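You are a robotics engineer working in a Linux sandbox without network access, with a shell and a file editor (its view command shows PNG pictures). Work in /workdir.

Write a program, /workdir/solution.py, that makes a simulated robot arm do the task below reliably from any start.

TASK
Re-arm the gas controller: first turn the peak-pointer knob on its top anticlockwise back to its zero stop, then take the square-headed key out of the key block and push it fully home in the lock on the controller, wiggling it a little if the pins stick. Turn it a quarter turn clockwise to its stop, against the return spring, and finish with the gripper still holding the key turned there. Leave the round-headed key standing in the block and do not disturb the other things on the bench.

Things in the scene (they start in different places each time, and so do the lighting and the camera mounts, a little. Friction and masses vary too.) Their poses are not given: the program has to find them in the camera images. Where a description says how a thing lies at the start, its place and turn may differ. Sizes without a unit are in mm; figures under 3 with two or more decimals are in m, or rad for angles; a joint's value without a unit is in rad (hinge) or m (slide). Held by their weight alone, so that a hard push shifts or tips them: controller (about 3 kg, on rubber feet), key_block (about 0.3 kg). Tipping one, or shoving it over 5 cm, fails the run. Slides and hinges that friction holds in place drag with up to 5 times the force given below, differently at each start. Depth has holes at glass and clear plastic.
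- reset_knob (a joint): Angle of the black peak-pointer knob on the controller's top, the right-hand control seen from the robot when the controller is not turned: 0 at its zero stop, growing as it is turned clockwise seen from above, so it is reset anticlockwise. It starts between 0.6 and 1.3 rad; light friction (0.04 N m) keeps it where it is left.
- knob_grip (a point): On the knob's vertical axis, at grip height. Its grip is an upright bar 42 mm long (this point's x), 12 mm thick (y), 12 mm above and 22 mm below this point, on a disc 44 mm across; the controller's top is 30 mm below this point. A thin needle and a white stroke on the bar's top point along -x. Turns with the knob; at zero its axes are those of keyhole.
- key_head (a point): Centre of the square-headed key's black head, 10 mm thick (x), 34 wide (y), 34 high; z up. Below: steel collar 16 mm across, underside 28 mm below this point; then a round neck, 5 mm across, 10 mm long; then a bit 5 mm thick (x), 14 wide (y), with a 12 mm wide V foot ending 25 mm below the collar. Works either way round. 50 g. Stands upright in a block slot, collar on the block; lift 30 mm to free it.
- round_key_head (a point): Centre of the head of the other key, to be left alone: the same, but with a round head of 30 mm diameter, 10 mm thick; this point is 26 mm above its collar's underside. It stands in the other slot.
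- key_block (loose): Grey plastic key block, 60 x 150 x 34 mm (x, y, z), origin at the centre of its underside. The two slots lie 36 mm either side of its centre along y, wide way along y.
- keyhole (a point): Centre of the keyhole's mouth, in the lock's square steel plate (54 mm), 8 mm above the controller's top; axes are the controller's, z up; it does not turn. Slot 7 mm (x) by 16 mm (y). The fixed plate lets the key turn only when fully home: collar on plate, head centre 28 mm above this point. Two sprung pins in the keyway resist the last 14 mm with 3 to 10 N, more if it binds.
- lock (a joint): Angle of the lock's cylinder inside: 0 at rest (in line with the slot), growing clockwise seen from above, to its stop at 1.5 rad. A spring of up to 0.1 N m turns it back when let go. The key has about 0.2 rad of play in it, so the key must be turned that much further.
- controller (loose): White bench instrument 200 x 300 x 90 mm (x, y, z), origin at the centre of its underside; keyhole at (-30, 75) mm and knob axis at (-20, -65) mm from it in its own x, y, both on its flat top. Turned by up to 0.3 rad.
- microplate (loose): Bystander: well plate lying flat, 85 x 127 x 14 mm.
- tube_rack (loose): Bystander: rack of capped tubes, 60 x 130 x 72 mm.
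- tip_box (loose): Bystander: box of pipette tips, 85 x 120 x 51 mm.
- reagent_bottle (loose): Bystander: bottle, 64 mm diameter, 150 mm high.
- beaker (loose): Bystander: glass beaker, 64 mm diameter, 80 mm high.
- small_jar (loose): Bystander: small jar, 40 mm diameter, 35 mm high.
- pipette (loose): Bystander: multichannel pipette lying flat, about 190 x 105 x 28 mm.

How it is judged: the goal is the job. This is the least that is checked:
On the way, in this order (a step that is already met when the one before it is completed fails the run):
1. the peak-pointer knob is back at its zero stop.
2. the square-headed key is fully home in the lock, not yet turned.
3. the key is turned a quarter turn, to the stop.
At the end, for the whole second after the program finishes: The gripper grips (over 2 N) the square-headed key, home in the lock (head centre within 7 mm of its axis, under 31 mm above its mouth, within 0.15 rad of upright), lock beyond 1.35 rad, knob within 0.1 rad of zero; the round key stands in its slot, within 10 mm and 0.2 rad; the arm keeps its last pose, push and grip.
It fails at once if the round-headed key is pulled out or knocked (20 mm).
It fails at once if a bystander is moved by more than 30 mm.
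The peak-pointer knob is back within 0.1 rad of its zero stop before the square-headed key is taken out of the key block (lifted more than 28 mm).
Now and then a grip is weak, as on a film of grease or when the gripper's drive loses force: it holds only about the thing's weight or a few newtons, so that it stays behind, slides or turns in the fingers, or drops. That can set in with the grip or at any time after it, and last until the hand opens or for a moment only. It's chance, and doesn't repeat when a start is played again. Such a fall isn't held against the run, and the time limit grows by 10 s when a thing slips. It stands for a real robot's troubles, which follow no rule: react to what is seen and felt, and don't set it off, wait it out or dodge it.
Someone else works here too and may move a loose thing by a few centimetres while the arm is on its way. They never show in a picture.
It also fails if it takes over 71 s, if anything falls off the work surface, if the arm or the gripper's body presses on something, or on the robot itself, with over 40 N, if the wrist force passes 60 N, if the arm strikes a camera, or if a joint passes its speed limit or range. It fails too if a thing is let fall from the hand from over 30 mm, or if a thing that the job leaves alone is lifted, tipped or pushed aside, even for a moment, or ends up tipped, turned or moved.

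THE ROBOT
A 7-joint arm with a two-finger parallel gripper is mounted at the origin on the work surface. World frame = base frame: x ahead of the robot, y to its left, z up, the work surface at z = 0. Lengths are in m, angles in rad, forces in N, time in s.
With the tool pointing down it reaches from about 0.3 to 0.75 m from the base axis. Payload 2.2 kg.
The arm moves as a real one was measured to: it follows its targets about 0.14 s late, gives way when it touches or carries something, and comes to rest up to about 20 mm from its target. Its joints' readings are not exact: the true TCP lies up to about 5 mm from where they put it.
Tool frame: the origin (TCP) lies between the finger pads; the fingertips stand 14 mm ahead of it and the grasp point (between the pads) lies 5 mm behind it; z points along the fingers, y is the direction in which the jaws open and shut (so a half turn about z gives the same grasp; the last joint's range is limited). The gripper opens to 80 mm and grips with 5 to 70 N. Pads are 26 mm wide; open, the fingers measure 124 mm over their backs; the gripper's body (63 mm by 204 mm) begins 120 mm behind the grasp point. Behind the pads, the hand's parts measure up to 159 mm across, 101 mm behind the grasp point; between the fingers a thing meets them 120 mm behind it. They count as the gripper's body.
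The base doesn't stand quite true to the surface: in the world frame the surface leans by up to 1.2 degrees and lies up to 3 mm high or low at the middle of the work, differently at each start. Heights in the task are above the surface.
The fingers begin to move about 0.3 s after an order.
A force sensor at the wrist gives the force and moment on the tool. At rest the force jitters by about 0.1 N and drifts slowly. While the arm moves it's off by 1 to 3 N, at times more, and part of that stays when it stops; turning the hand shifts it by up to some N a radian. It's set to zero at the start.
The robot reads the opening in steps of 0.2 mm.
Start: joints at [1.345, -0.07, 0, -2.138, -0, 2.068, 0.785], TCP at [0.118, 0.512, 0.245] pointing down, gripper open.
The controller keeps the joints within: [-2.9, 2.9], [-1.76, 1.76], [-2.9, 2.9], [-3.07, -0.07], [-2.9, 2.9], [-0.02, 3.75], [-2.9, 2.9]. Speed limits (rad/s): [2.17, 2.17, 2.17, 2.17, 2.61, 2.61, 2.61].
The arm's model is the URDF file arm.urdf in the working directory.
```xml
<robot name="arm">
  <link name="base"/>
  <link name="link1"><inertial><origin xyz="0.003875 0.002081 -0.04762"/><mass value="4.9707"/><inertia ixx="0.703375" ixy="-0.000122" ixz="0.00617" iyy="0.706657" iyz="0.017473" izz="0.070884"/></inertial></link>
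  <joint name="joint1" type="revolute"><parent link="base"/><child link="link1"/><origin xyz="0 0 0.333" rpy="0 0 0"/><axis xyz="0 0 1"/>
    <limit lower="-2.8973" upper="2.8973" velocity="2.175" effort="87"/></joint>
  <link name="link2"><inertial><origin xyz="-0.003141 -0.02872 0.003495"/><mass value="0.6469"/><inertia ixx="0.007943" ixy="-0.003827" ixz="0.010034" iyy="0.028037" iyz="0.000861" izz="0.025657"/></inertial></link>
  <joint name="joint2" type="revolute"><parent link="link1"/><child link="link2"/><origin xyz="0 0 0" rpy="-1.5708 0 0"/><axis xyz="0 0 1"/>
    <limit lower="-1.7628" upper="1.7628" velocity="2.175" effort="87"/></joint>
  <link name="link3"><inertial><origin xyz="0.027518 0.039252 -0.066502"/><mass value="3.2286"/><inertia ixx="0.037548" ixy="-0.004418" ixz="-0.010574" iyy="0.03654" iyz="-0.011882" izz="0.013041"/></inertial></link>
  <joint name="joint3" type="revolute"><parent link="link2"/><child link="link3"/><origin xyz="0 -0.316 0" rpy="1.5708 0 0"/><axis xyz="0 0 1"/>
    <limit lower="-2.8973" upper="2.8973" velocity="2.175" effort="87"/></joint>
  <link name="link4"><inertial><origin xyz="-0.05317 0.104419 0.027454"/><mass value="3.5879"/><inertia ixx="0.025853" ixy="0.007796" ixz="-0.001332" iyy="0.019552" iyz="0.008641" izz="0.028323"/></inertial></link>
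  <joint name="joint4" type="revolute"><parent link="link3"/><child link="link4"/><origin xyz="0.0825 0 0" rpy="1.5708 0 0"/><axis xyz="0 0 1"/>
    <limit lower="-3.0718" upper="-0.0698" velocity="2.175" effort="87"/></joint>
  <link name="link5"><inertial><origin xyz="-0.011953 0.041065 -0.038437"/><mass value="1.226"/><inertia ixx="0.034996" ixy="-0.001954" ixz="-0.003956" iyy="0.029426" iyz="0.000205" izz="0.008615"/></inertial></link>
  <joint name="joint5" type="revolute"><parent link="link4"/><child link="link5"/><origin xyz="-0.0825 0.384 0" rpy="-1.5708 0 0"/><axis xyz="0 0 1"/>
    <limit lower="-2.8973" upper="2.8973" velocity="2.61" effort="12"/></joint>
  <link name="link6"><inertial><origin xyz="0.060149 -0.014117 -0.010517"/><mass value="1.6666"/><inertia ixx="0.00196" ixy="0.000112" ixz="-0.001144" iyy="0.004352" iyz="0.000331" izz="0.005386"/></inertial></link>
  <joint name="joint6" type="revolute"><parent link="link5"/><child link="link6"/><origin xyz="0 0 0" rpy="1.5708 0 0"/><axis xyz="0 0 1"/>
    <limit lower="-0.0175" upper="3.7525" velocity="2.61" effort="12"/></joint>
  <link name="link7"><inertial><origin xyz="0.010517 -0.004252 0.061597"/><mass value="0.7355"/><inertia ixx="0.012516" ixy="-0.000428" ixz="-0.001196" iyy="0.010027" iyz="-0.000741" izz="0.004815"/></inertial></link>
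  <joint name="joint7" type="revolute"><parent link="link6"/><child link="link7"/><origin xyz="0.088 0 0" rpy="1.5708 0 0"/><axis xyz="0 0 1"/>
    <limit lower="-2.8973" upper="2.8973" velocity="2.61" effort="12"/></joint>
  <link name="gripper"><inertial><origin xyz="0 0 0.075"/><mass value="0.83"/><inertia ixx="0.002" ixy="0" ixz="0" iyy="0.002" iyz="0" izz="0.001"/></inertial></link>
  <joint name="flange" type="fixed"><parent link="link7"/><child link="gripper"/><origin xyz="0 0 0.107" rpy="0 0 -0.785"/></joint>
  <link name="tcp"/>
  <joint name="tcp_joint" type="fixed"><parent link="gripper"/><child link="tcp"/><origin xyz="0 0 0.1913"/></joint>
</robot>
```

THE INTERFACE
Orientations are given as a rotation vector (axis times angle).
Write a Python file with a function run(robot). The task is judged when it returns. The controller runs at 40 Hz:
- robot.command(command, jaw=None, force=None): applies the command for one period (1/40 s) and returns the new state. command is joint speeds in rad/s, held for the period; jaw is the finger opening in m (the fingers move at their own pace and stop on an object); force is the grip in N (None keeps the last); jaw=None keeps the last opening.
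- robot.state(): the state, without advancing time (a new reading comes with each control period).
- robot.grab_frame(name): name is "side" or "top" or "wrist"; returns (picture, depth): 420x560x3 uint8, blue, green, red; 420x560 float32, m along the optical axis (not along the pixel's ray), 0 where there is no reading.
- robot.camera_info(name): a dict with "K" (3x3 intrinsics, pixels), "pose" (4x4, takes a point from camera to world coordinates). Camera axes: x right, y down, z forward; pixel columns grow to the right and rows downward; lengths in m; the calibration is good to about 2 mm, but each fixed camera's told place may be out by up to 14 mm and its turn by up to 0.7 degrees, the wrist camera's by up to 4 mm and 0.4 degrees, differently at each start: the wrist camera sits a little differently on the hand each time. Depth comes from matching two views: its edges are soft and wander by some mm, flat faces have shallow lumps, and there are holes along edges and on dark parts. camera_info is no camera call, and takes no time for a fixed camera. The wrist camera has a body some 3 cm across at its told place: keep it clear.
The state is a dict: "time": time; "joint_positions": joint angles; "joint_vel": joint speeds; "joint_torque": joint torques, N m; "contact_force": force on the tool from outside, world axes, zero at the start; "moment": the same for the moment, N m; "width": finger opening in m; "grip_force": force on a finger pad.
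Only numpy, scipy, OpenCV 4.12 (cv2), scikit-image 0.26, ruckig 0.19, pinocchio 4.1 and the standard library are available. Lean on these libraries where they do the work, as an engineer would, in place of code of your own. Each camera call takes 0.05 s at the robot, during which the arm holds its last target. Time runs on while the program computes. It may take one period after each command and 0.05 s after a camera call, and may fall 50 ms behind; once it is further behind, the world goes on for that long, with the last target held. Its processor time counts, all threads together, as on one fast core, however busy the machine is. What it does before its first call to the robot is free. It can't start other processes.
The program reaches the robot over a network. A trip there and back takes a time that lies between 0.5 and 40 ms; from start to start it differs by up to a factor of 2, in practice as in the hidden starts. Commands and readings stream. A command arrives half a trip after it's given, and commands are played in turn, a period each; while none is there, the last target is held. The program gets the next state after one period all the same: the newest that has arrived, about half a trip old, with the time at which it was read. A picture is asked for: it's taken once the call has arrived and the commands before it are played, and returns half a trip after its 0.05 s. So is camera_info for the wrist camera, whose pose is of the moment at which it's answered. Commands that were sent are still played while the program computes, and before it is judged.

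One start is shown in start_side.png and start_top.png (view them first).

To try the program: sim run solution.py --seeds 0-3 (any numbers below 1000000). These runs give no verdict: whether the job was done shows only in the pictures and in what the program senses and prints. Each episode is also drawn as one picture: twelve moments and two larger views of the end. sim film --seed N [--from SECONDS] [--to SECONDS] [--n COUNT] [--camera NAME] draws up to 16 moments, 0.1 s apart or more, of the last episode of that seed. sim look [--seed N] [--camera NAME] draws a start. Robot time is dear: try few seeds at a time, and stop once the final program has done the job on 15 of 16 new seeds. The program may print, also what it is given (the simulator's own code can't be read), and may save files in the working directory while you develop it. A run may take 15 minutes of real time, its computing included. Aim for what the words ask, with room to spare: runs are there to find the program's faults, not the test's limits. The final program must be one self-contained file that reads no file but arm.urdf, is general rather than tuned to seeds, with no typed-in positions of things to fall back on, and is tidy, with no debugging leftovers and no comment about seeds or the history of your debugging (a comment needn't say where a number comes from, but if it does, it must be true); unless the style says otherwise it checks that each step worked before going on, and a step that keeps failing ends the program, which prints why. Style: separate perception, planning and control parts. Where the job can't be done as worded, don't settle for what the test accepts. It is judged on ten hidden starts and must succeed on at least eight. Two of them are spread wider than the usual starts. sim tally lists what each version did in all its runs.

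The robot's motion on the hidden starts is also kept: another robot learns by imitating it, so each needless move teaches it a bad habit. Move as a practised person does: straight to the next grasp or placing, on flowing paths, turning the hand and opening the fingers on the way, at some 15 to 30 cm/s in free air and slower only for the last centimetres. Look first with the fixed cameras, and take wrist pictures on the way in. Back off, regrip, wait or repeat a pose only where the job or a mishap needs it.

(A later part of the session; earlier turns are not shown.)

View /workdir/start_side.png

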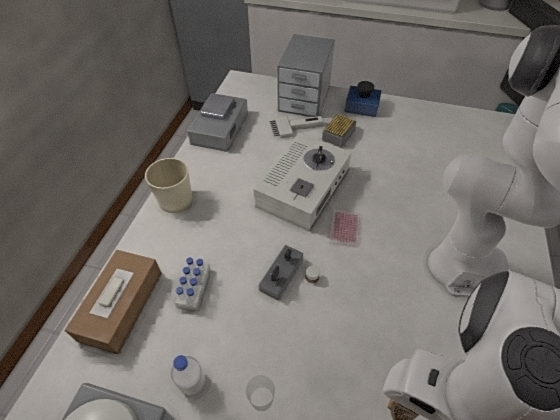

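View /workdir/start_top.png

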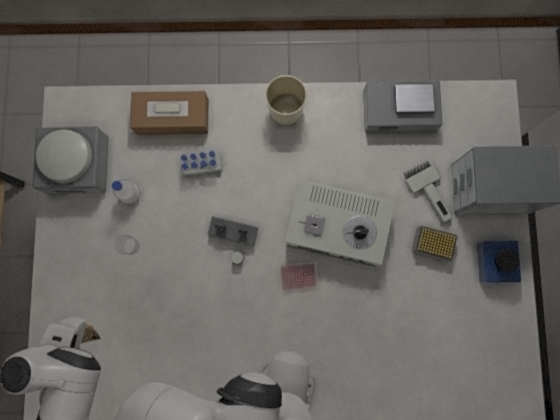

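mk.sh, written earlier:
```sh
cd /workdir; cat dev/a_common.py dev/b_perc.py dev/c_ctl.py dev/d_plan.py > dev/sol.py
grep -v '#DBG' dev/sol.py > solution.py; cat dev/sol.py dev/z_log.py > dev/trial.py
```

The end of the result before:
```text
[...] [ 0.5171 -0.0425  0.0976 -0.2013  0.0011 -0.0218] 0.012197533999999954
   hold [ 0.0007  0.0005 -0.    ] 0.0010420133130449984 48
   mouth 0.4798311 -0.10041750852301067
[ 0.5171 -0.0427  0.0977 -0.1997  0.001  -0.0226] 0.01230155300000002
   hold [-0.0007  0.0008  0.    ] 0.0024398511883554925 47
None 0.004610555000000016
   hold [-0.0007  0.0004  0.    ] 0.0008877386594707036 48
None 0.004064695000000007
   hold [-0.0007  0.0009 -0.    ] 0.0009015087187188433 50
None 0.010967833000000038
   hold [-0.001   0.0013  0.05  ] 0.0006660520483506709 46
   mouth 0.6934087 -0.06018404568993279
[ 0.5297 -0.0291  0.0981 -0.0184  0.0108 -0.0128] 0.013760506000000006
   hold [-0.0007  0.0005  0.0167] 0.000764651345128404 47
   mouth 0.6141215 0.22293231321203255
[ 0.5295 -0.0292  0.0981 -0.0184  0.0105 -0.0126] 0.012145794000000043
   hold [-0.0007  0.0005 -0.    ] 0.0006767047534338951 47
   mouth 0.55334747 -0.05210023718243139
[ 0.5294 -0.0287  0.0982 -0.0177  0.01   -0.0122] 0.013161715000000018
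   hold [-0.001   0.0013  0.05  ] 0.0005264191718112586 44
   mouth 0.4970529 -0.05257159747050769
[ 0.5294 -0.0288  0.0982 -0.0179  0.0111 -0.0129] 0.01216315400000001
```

```bash
cd /workdir; PYTHONPATH=dev python - <<'E'
from ed import *
between(B,"    far = np.abs(marks","    if usable.sum",'''    usable = view.valid[rows, cols] & (points[:, Z] < 0.04)
    floor = np.median(np.where(usable, points[:, Z], -1)[-7:])      # what lies below, ahead of the key
    far = np.abs(marks - eye) * (1 - np.clip(floor + 0.003, -0.033, -0.01) / eye.imag)
    seen = np.minimum(np.abs(points[:, X] + 1j * points[:, Z] - eye), far)
''')
E
sh dev/mk.sh; python dev/t2.py | grep hold | head -3; sim run dev/trial.py --seeds 2-5
```

```text
   hold [ 0.0007  0.0009 -0.    ] 0.0009852956934428218 51
   hold [ 0.      0.0004 -0.0167] 0.0008644342166587701 48
   hold [0.     0.0019 0.    ] 0.0012517017669592047 50
seed 2: ran (18.19 s)
  peaks (forces smoothed over 0.04 s; joint_speed as a share of its limit): {'wrist_N': 23.18, 'joint_speed': 0.5}; upsets: ['controller was moved 19 mm at 3.1 s']
  printed:
    mount [ 3.2453 -2.292  -0.7822]
    knob 2.95 (array([ 0.5199, -0.1603,  0.1189, -0.0208,  0.0063, -0.0068]), np.float64(0.6141594876019976))
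    knob 3.4583 (array([ 0.5369, -0.1713,  0.1187, -0.0173,  0.0064, -0.0053]), np.float64(0.6021415538448698))
    grasp 4.9333 0.010079999999999999 29.999216683208942
    knob turned 5.9583 0.05402253476436862
    knob 6.7167 (array([ 0.5377, -0.1696,  0.1188, -0.0178,  0.006 , -0.0081]), np.float64(-0.00303694417544631))
    crowns [0.0383 0.0443]
    key 8.4583 [ 0.5042  0.275   0.0659  0.4284  0.0165 -0.0149]
    crowns [0.0387 0.0444]
    key 9.1417 [ 0.5048  0.2759  0.0663  0.4304  0.0159 -0.0113]
    grasp 10.5167 0.007896 54.99658316373825
       hold [-0.001   0.0008  0.0667] 0.0009896563171396303 50
       hold [-0.0012  0.0009  0.1   ] 0.0011711631898951632 50
       mouth 0.51612663 0.14694436257856897
    hole 12.4667 [ 0.5298 -0.0291  0.0981 -0.0152  0.0104 -0.0128]
       hold [-0.0017  0.0004  0.0333] 0.0008808839861676046 46
       mouth 0.4861889 -0.12296700258420097
    hole 12.9 [ 0.5292 -0.0294  0.0982 -0.0168  0.0099 -0.0124]
    pressed 14.35 -0.00014846181062873017 15.074457001897517 0.0
       hold [-0.001   0.0004 -0.    ] 0.0020088365305258177 50
    gap 6.828130429581761e-05 [0.0004 0.0022 0.0274]
    key turned 16.8917 0.11204276637150279 1.5090627192214727 55.105182230472565
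       hold [-0.0017  0.0004  0.0333] 0.0019518904959075329 44
    gap -6.993958735787217e-05 [ 0.0016 -0.      0.0272]
    Done: the knob is at zero and the key is held turned at its stop.
    log 25905
seed 3: ran (25.25 s)
  peaks (forces smoothed over 0.04 s; joint_speed as a share of its limit): {'wrist_N': 25.66, 'joint_speed': 0.5}; upsets: ['controller was moved 25 mm at 2.4 s']
  printed:
    mount [-0.1922 -1.5791  1.2481]
    knob 3.0833 (array([ 0.4986, -0.1813,  0.1188, -0.2039,  0.0042, -0.025 ]), np.float64(1.2596088744765532))
    knob 3.6167 (array([ 0.4982, -0.1844,  0.1187, -0.2015,  0.0038, -0.0262]), np.float64(1.2561663822802565))
    grasp 4.9167 0.010079999999999999 30.001893304288387
    knob turned 6.4417 0.040891994289234374
    knob 7.2 (array([ 0.5016, -0.1823,  0.1188, -0.2041,  0.004 , -0.0226]), np.float64(-0.04006947920500403))
    crowns [0.0442 0.0389]
    key 9.2167 [ 0.4302  0.2828  0.0615 -0.3515  0.0069 -0.0244]
    crowns [0.0441 0.0391]
    key 9.875 [ 0.4319  0.2822  0.0617 -0.3357  0.006  -0.022 ]
    grasp 11.0 0.007896 54.99458134174347
       hold [-0.0017 -0.0008 -0.05  ] 0.001074475104612086 51
    crowns [0.0443 0.0391]
    key 13.95 [ 0.4334  0.2813  0.0617 -0.3093  0.0067 -0.0231]
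    grasp 15.05 0.007391999999999999 54.99372884631157
       hold [-0.0017  0.0005 -0.    ] 0.0007373600550391916 43
       hold [-0.0008  0.0015  0.1   ] 0.001176471863441461 44
       mouth 0.4733175 -0.4908665594528009
    hole 17.0917 [ 0.5172 -0.0429  0.0977 -0.1996  0.0011 -0.0222]
       hold [-0.0012  0.0015  0.1   ] 0.0011509727075990736 45
       mouth 0.47871843 -0.11677448812194494
    hole 17.5583 [ 0.5171 -0.0429  0.0968 -0.2011  0.0025 -0.0224]
    pressed 18.9583 0.024294006231232956 9.0719072508494 0.9000000000000005
       hold [-0.0047  0.0079  0.8   ] 0.0015343631893798566 49
    gap 0.029668391019983326 [0.0014 0.0009 0.051 ]
       hold [-0.0017  0.0013 -0.0333] 0.0008600687815460475 46
       mouth 0.45388728 0.02316098993472278
    hole 19.65 [ 0.5168 -0.0434  0.0976 -0.2011 -0.0004 -0.0219]
    pressed 21.3 0.00034054726804913754 15.33969811971834 0.0
       hold [-0.0017  0.0009 -0.1   ] 0.0020471311392315796 44
    gap 0.0005327540971342311 [0.0007 0.001  0.0269]
    key turned 23.95 0.13707430671552195 1.484459042912651 55.42889982461929
       hold [-0.0045  0.0089 -0.55  ] 0.0025813758481909956 46
    gap 0.00039990761365149216 [0.0009 0.0012 0.0267]
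    Done: the knob is at zero and the key is held turned at its stop.
    log 24413
seed 4: ran (19.03 s)
  peaks (forces smoothed over 0.04 s; joint_speed as a share of its limit): {'wrist_N': 15.09, 'joint_speed': 0.5}
  printed:
    mount [-1.3319 -1.8446 -2.922 ]
    knob 3.1833 (array([ 0.5522, -0.2133,  0.1257, -0.2394, -0.0078,  0.0068]), np.float64(1.2380881342585546))
    knob 3.575 (array([ 0.5528, -0.216 ,  0.1245, -0.2464, -0.0065,  0.0074]), np.float64(1.2266785782888119))
    grasp 4.625 0.010248 29.985751882195473
    knob turned 6.175 0.05296303806359695
    knob 6.9333 (array([ 0.5529, -0.2138,  0.1255, -0.2415, -0.0075,  0.0096]), np.float64(-0.02784827764672415))
    crowns [0.044  0.0387]
    key 8.8417 [ 0.6114  0.225   0.0651 -0.0464 -0.0055  0.0082]
    crowns [0.0441 0.0389]
    key 9.4083 [ 0.6129  0.2266  0.0641 -0.0216 -0.0065  0.0069]
    grasp 10.5083 0.007896 54.99514102935791
       hold [-0.0057  0.0071  0.45  ] 0.0014323733290049056 51
    crowns [0.     0.0383]
    key 13.425 None
    crowns [0.     0.0385]
    key 13.7167 None
    crowns [0.     0.0385]
    key 14.0 None
    crowns [0.     0.0391]
    key 14.2833 None
    crowns [0.     0.0385]
    key 14.5667 None
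    crowns [0.     0.0386]
    key 14.85 None
    key 15.0417 None
    key 15.3333 None
    key 15.6167 None
    key 15.8167 None
    key 16.1083 None
    key 16.3917 None
    key 16.675 None
    key 16.8667 None
    key 17.1583 None
    key 17.4417 None
    key 17.7333 None
    Stopped: the wrist camera does not find the square-headed key.
    log 26849
seed 5: ran (20.21 s, 0.05 s of it while the program computed)
  peaks (forces smoothed over 0.04 s; joint_speed as a share of its limit): {'wrist_N': 10.64, 'joint_speed': 0.73}
  printed:
    mount [-2.5801 -2.7043 -2.2852]
    knob 2.9917 (array([ 0.4971, -0.1792,  0.119 ,  0.2818,  0.0112, -0.0046]), np.float64(0.7328751631989971))
    knob 3.425 (array([ 0.4981, -0.1814,  0.1186,  0.2815,  0.0113, -0.0036]), np.float64(0.7640845245751897))
    grasp 4.725 0.009911999999999999 30.000092703849077
    knob turned 5.875 0.0445792685731643
    knob 6.6333 (array([ 0.4976, -0.1792,  0.1186,  0.2827,  0.0115, -0.0047]), np.float64(-0.031859181538321124))
    crowns [0.039  0.0441]
    key 8.5167 [ 0.439   0.3122  0.0687  0.1313  0.0197 -0.0017]
    crowns [0.0385 0.0442]
    key 9.125 [ 0.4387  0.3144  0.0687  0.1471  0.0199 -0.0051]
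    grasp 10.5 0.007896 54.99965161085129
       hold [-0.0012  0.0053  0.75  ] 0.001662136879664363 44
    crowns [0.0386 0.    ]
    key 14.2333 None
    crowns [0.0385 0.    ]
    key 14.525 None
    crowns [0.0387 0.    ]
    key 14.8167 None
    crowns [0.0382 0.    ]
    key 15.1 None
    crowns [0.0385 0.    ]
    key 15.3833 None
    crowns [0.038 0.   ]
    key 15.6667 None
    crowns [0.0383 0.    ]
    key 15.875 None
    crowns [0.0382 0.    ]
    key 16.1667 None
    crowns [0.0379 0.    ]
    key 16.4583 None
    crowns [0.038 0.   ]
    key 16.75 None
    crowns [0.0381 0.    ]
    key 16.9417 None
    crowns [0.0381 0.    ]
    key 17.225 None
    crowns [0.0379 0.    ]
    key 17.5083 None
    crowns [0.0377 0.    ]
    key 17.8 None
    crowns [0.0377 0.    ]
    key 18.0083 None
    crowns [0.0375 0.    ]
    key 18.2917 None
    crowns [0.0375 0.    ]
    key 18.575 None
    crowns [0.0375 0.    ]
    key 18.8583 None
    Stopped: the wrist camera does not find the square-headed key.
    log 26115
seed 2 drawn, picture: /workdir/pics/film_14_2.png
seed 3 drawn, picture: /workdir/pics/film_14_3.png
seed 4 drawn, picture: /workdir/pics/film_14_4.png
seed 5 drawn, picture: /workdir/pics/film_14_5.png
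4 run
```

```bash
cd /workdir; cat > dev/v5.py <<'E'
import sys,pickle;sys.path.insert(0,'dev')
from sol import *
cols=[]
for a in sys.argv[1:]:
    n,tt=a.split(':');L=pickle.load(open(f'dev/log/{n}.pkl','rb'));t,f,K,cam,hand,w=min(L['views'],key=lambda v:abs(v[0]-float(tt)))
    v=View(f,K,cam,hand);P=v.points(hand)
    c=cv2.applyColorMap(np.clip((P[...,2]+.04)/.08*255,0,255).astype('u1'),cv2.COLORMAP_TURBO);c[~v.valid]=0
    cr=lambda x:cv2.resize(x[195:345,260:360],None,fx=3,fy=3,interpolation=cv2.INTER_CUBIC)
    g=np.full((400,300,3),255,'u1');cv2.rectangle(g,(150-68,200-68),(150+68,200+68),(0,200,0))
    for p in P[v.valid&(abs(P[...,1])<.002)&(abs(P[...,0])<.04)]:cv2.circle(g,(int(150+p[0]*4e3),int(200-p[2]*4e3)),1,(0,0,255) if abs(p[1])<.0004 else (200,0,0),-1)
    cols.append(np.vstack([cr(cv2.convertScaleAbs(f[0],alpha=1.5)),cr(c),g]))
cv2.imwrite('dev/w.jpg',np.hstack(cols))
E
python dev/v5.py 26849:11 26115:11 24413:17.55 24413:19 24413:24; python dev/pl.py 24413 9 25
```

View /workdir/dev/w.jpg

View /workdir/dev/p.png

View /workdir/pics/film_14_4.png

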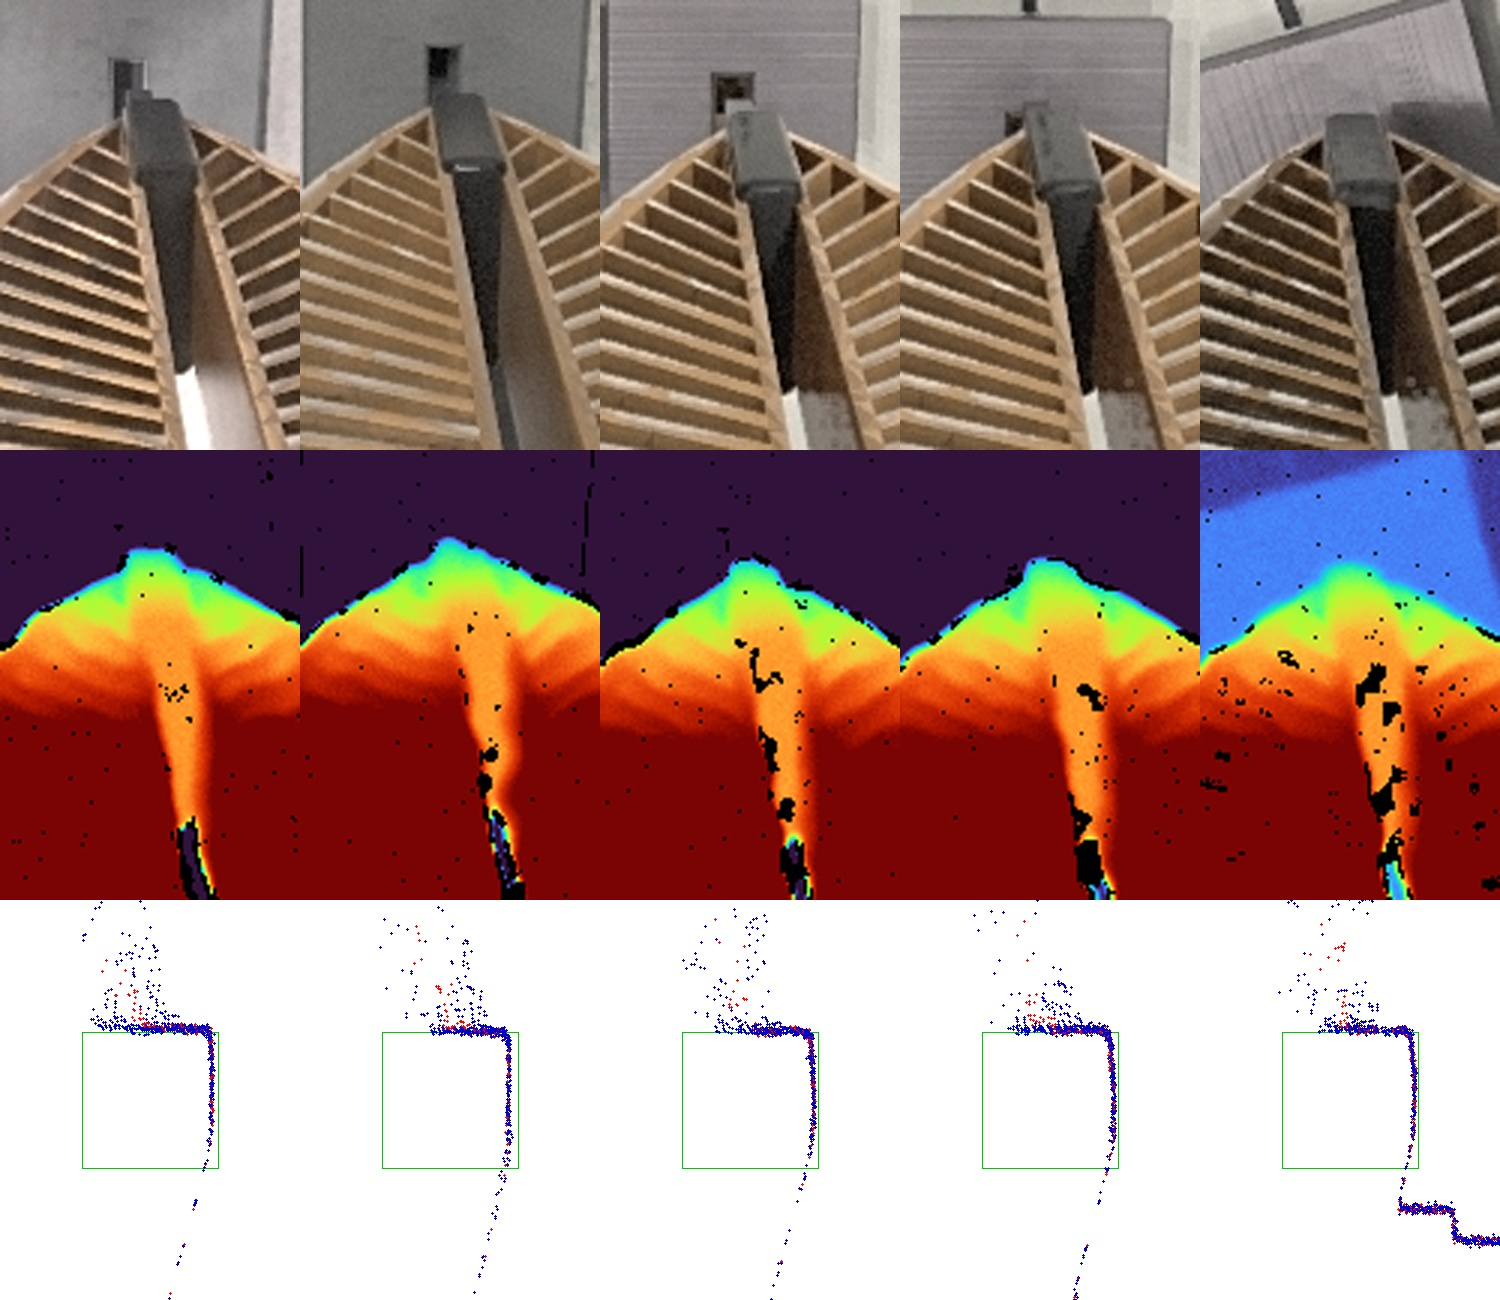

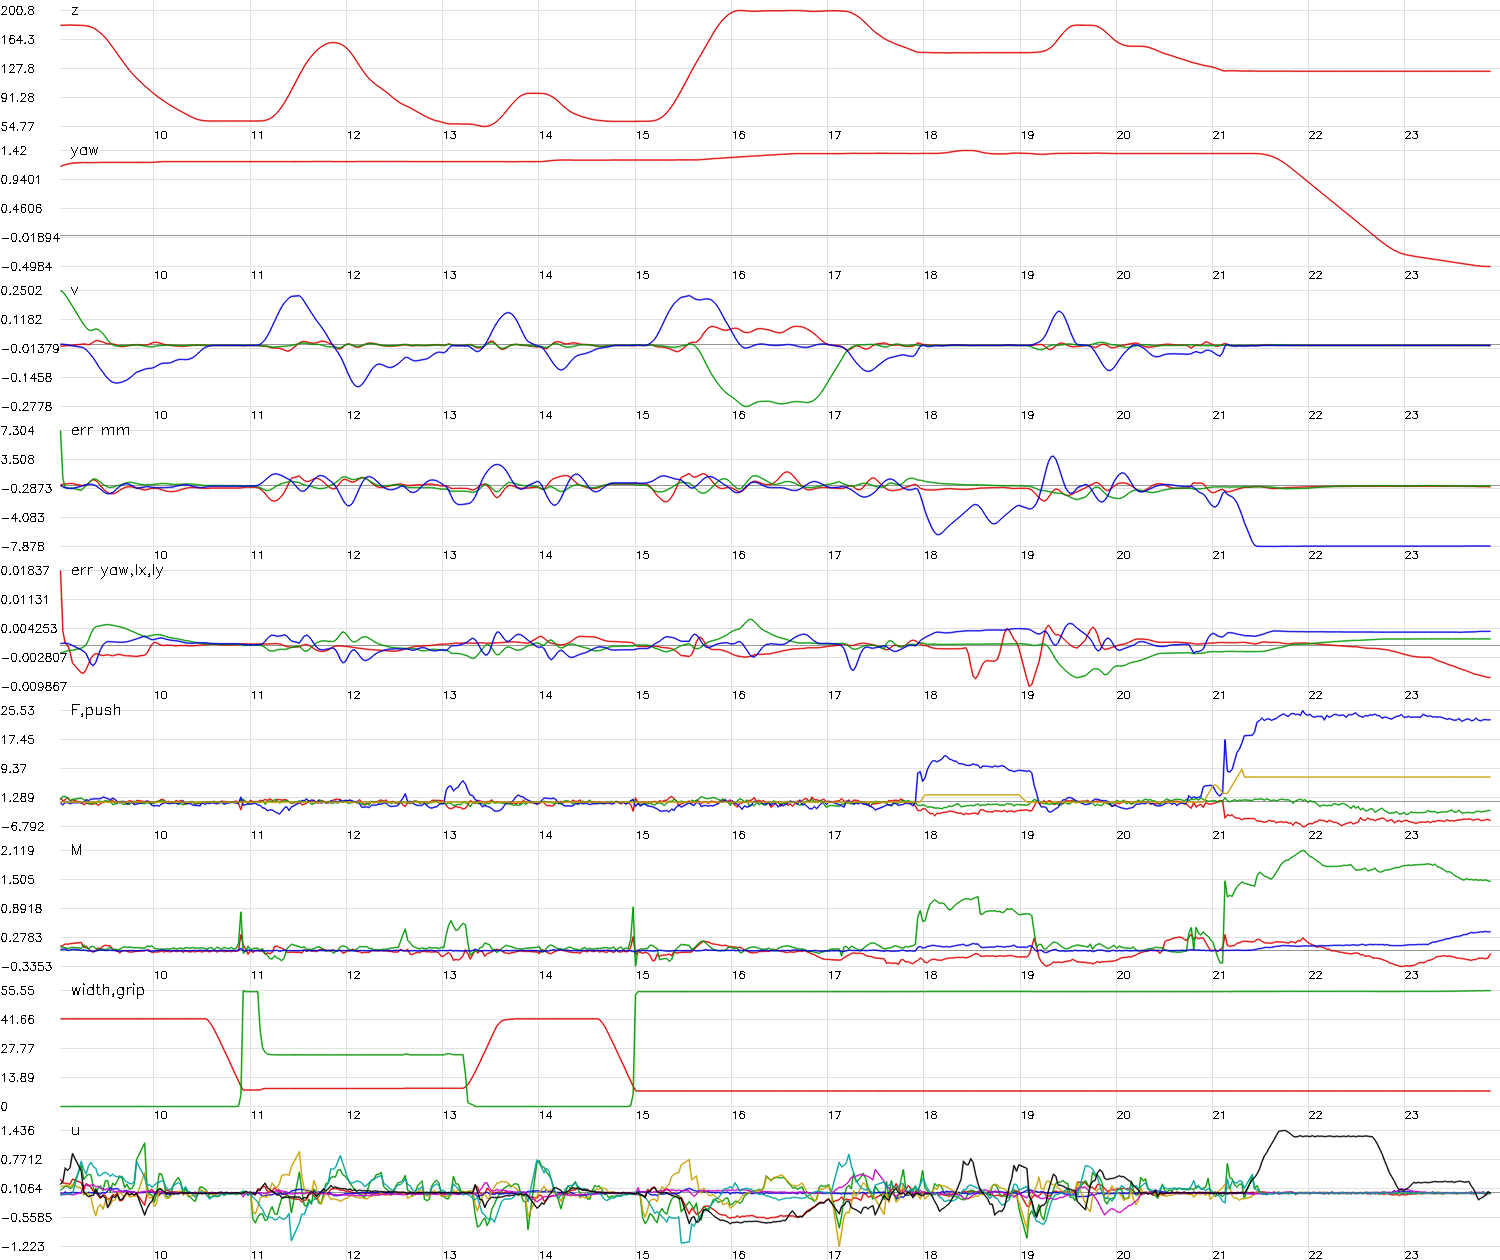

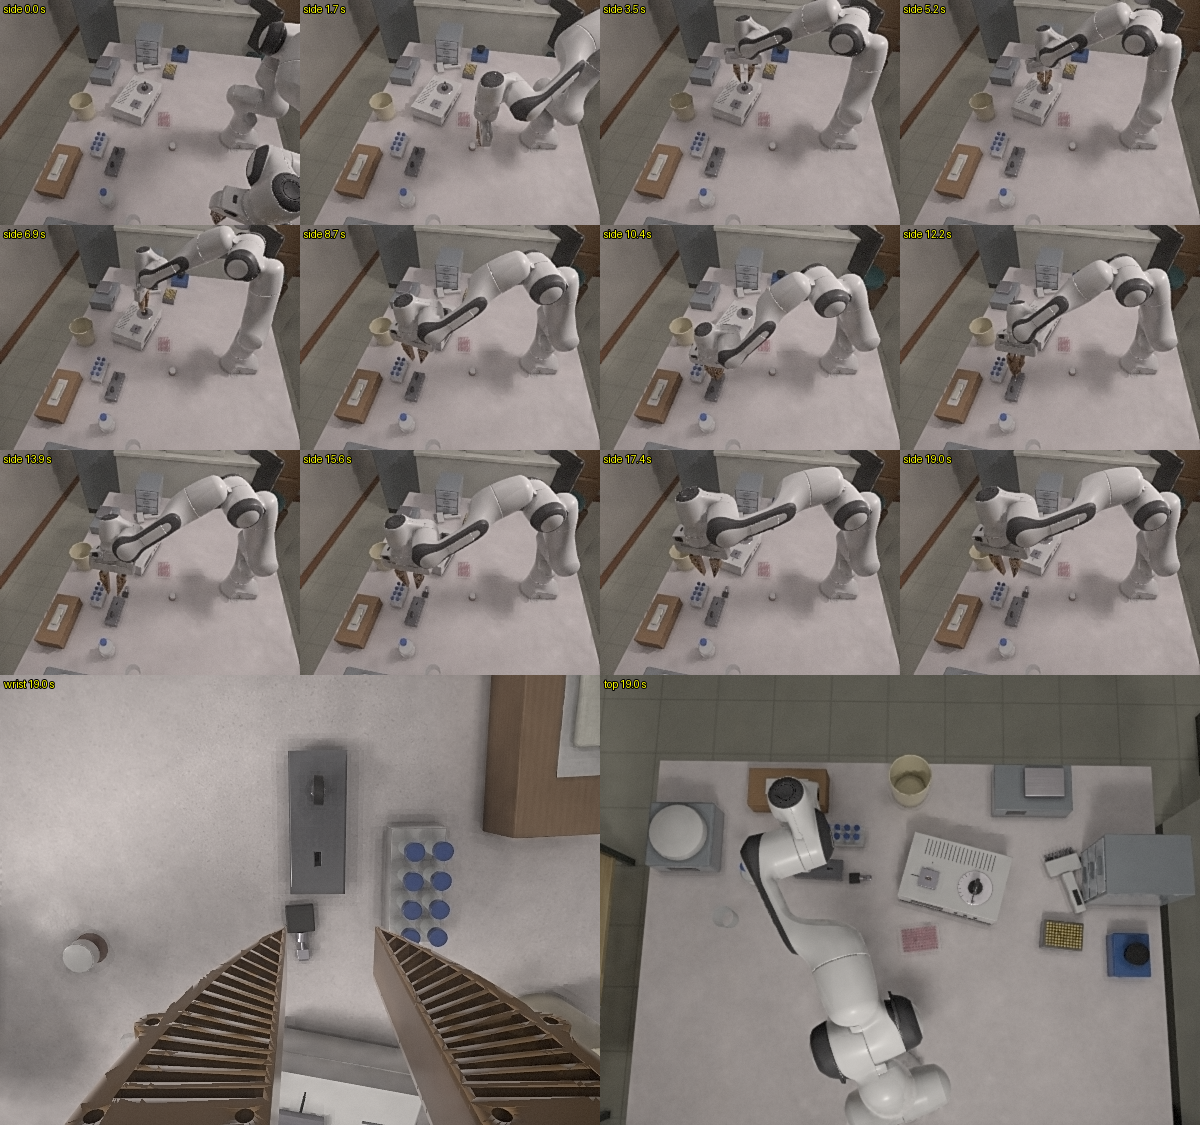

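```bash
cd /workdir; PYTHONPATH=dev python - <<'E'
from ed import *
between(A,"KEY_PROFILE","KEY_TURN","")
between(B,"def key_ranges","def lock_angle",'''def densest(values):
    """The value, within 0.1 m of zero, around which most values crowd, and about how many do."""
    counts = np.bincount(np.round((values + 0.1) / 0.0002).astype(int), minlength=1000)
    counts = np.convolve(counts, np.hanning(11), "same")
    return counts.argmax() * 0.0002 - 0.1, counts.max()


def locate_held_key(view):
    """How the key sits, from its head's top and front as seen between the pads: a Hold, or None."""
    x, y, z = cv2.split(view.points(view.hand))
    gap = view.valid & (y > -0.002) & (y < 0.003)
    floor = z[gap & (x > 0.025) & (x < 0.04)]
    lowest = max(np.percentile(floor, 95) + 0.003, -0.025) if len(floor) else -0.025
    gap &= (np.abs(x) < 0.035) & (z > lowest) & (z < 0.04)
    points = x[gap] + 1j * z[gap]
    if len(points) < 150:
        return None
    tilts = np.arange(-0.75, 0.76, 0.015)
    scores = [densest(turned.real)[1] + densest(turned.imag)[1]
              for turned in points * np.exp(1j * tilts)[:, None]]
    tilt = tilts[np.argmax(scores)]
    upright = points * np.exp(1j * tilt)
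    (front, _), (top, support) = densest(upright.real), densest(upright.imag)
    brink = np.percentile(upright.real[np.abs(upright.imag - top) < 0.0015], 98)
    if abs(front - brink) > 0.003:
        front = brink + 0.001
    centre = complex(front - HEAD_HALF, top - HEAD_HALF) * np.exp(-1j * tilt)
    print("   hold", np.array([centre.real, centre.imag, tilt]), int(support), int(max(scores)), len(points))  #DBG
    if support < 30 or max(scores) < 0.3 * len(points):
        return None
    return Hold(centre.real, centre.imag, tilt)


''')
sub(D,"SQUARE_HOLD._replace(up=hold.up)","hold._replace(tilt=0.0)")
sub(D,"abs(hold.tilt) > 0.08","abs(hold.tilt) > 0.07")
sub(C,'''giving way sideways to what guides the hand."""
        self.path.cruise(velocity + 3 * self.deflection * [1, 1, 0, 0, 0, 0])''','''giving way to what guides the hand."""
        self.path.cruise(velocity + 3 * self.deflection * [1, 1, 1, 0, 0, 0])''')
sub(C,"np.clip((0.003 - lag) / 0.0015, -0.3, 1)","np.clip((0.0035 - lag) / 0.002, 0, 1)")
sub(C,"4 * left, 0.25, 1.3","4 * left, 0.3, 1.3")
sub(D,"SEATING_PUSH = 7.0","FIRM_GRIP = 10.0\nSEATING_PUSH = 9.0")
sub(D,"arm.grip_force > force / 2","arm.grip_force > FIRM_GRIP");sub(D,"arm.grip_force > KEY_GRIP / 2","arm.grip_force > FIRM_GRIP")
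sub(D,"arm.push = min(arm.push, SEATING_PUSH)\n            gap = self.collar_gap(self.look())","gap = self.collar_gap(self.look())\n            arm.push = SEATING_PUSH if gap < 0.002 else 0.0")
between(D,"        arm.travel(raised(arm.path.pose, 0.14))","    def insert_key",'''        start = arm.path.pose
        arm.steer(raised(start, 0.14), 0.06)
        arm.run_until(lambda: height_above(arm.pose, start) > 0.006)
        if not self.still_holding(self.look()) or has_slipped(self.hold) or arm.grip_force < FIRM_GRIP:
            arm.steer(raised(start, max(-self.hold.up, 0)), 0.06)
            arm.finish_move(early=0.2)
            return False
        arm.travel(raised(start, 0.14))
        arm.run_until(lambda: height_above(arm.pose, start) > 0.04)
        return arm.width > HEAD_THICKNESS / 2

''')
between(D,"        for _ in range(TRIES):\n            # From above","        raise StepFailed(\"the square-headed key does",'''        goal = None
        for _ in range(TRIES):
            if goal is None:
                # From above the nearer slot the whole block is in view, and neither key has been passed.
                goal = self.spot("the square-headed key", self.sight_key,
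                                 lambda: shifted(self.block, (0, -SLOT_OFFSET, 0.145), ACROSS), 0.03)
            if self.grasp(self.sight_key, goal, HEAD_HALF, HEAD_THICKNESS, KEY_GRIP) and self.lift_key():
                return
            goal = self.let_go_and_look(self.sight_key)
''')
sub('dev/z_log.py',"    n='%.0f'","""    S=np.array(L['steps']);g=np.where(S[:,20]<.02,S[:,21],-1);o=[];last=-1
    for t,x,w in zip(S[:,0],g,S[:,20]):
        if abs(x-last)>6:o.append('%.1f:%.0f/%.1f'%(t,x,w*1e3));last=x
    print('GRIP',*o)
    n='%.0f'""")
E
sh dev/mk.sh; cat > dev/t3.py <<'E'
import sys,pickle,time,glob;sys.path.insert(0,'dev')
from sol import *
np.set_printoptions(suppress=True,precision=4,linewidth=170)
for n in glob.glob('dev/log/*.pkl'):
  L=pickle.load(open(n,'rb'));print(n)
  for t,f,K,cam,hand,w in L['views']:
    if w<.012:locate_held_key(View(f,K,cam,hand))
E
python dev/t3.py; cp dev/log/26849.pkl dev/drop1.pkl; cp dev/log/26115.pkl dev/drop2.pkl
```

```text
dev/log/26115.pkl
   hold [-0.0024  0.0002  0.    ] 161 372 698
dev/log/26849.pkl
   hold [-0.0016  0.0008  0.    ] 209 400 783
dev/log/24413.pkl
   hold [-0.0015 -0.0009 -0.06  ] 183 371 815
   hold [-0.0012 -0.0003 -0.045 ] 130 341 661
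   hold [-0.0014 -0.0002 -0.03  ] 124 340 666
   hold [-0.0012 -0.0003 -0.045 ] 148 350 697
   hold [-0.0012 -0.0001 -0.06  ] 154 365 781
   hold [-0.0016 -0.     -0.03  ] 142 346 724
   hold [-0.0012 -0.0001 -0.045 ] 130 355 691
   hold [-0.0012  0.0004 -0.015 ] 149 339 702
dev/log/25905.pkl
   hold [-0.0012  0.      0.015 ] 210 409 794
   hold [-0.0014  0.      0.    ] 200 398 799
   hold [-0.0014  0.      0.    ] 206 416 767
   hold [-0.0014  0.0002  0.    ] 173 401 783
   hold [-0.0018  0.0002  0.015 ] 168 363 713
```

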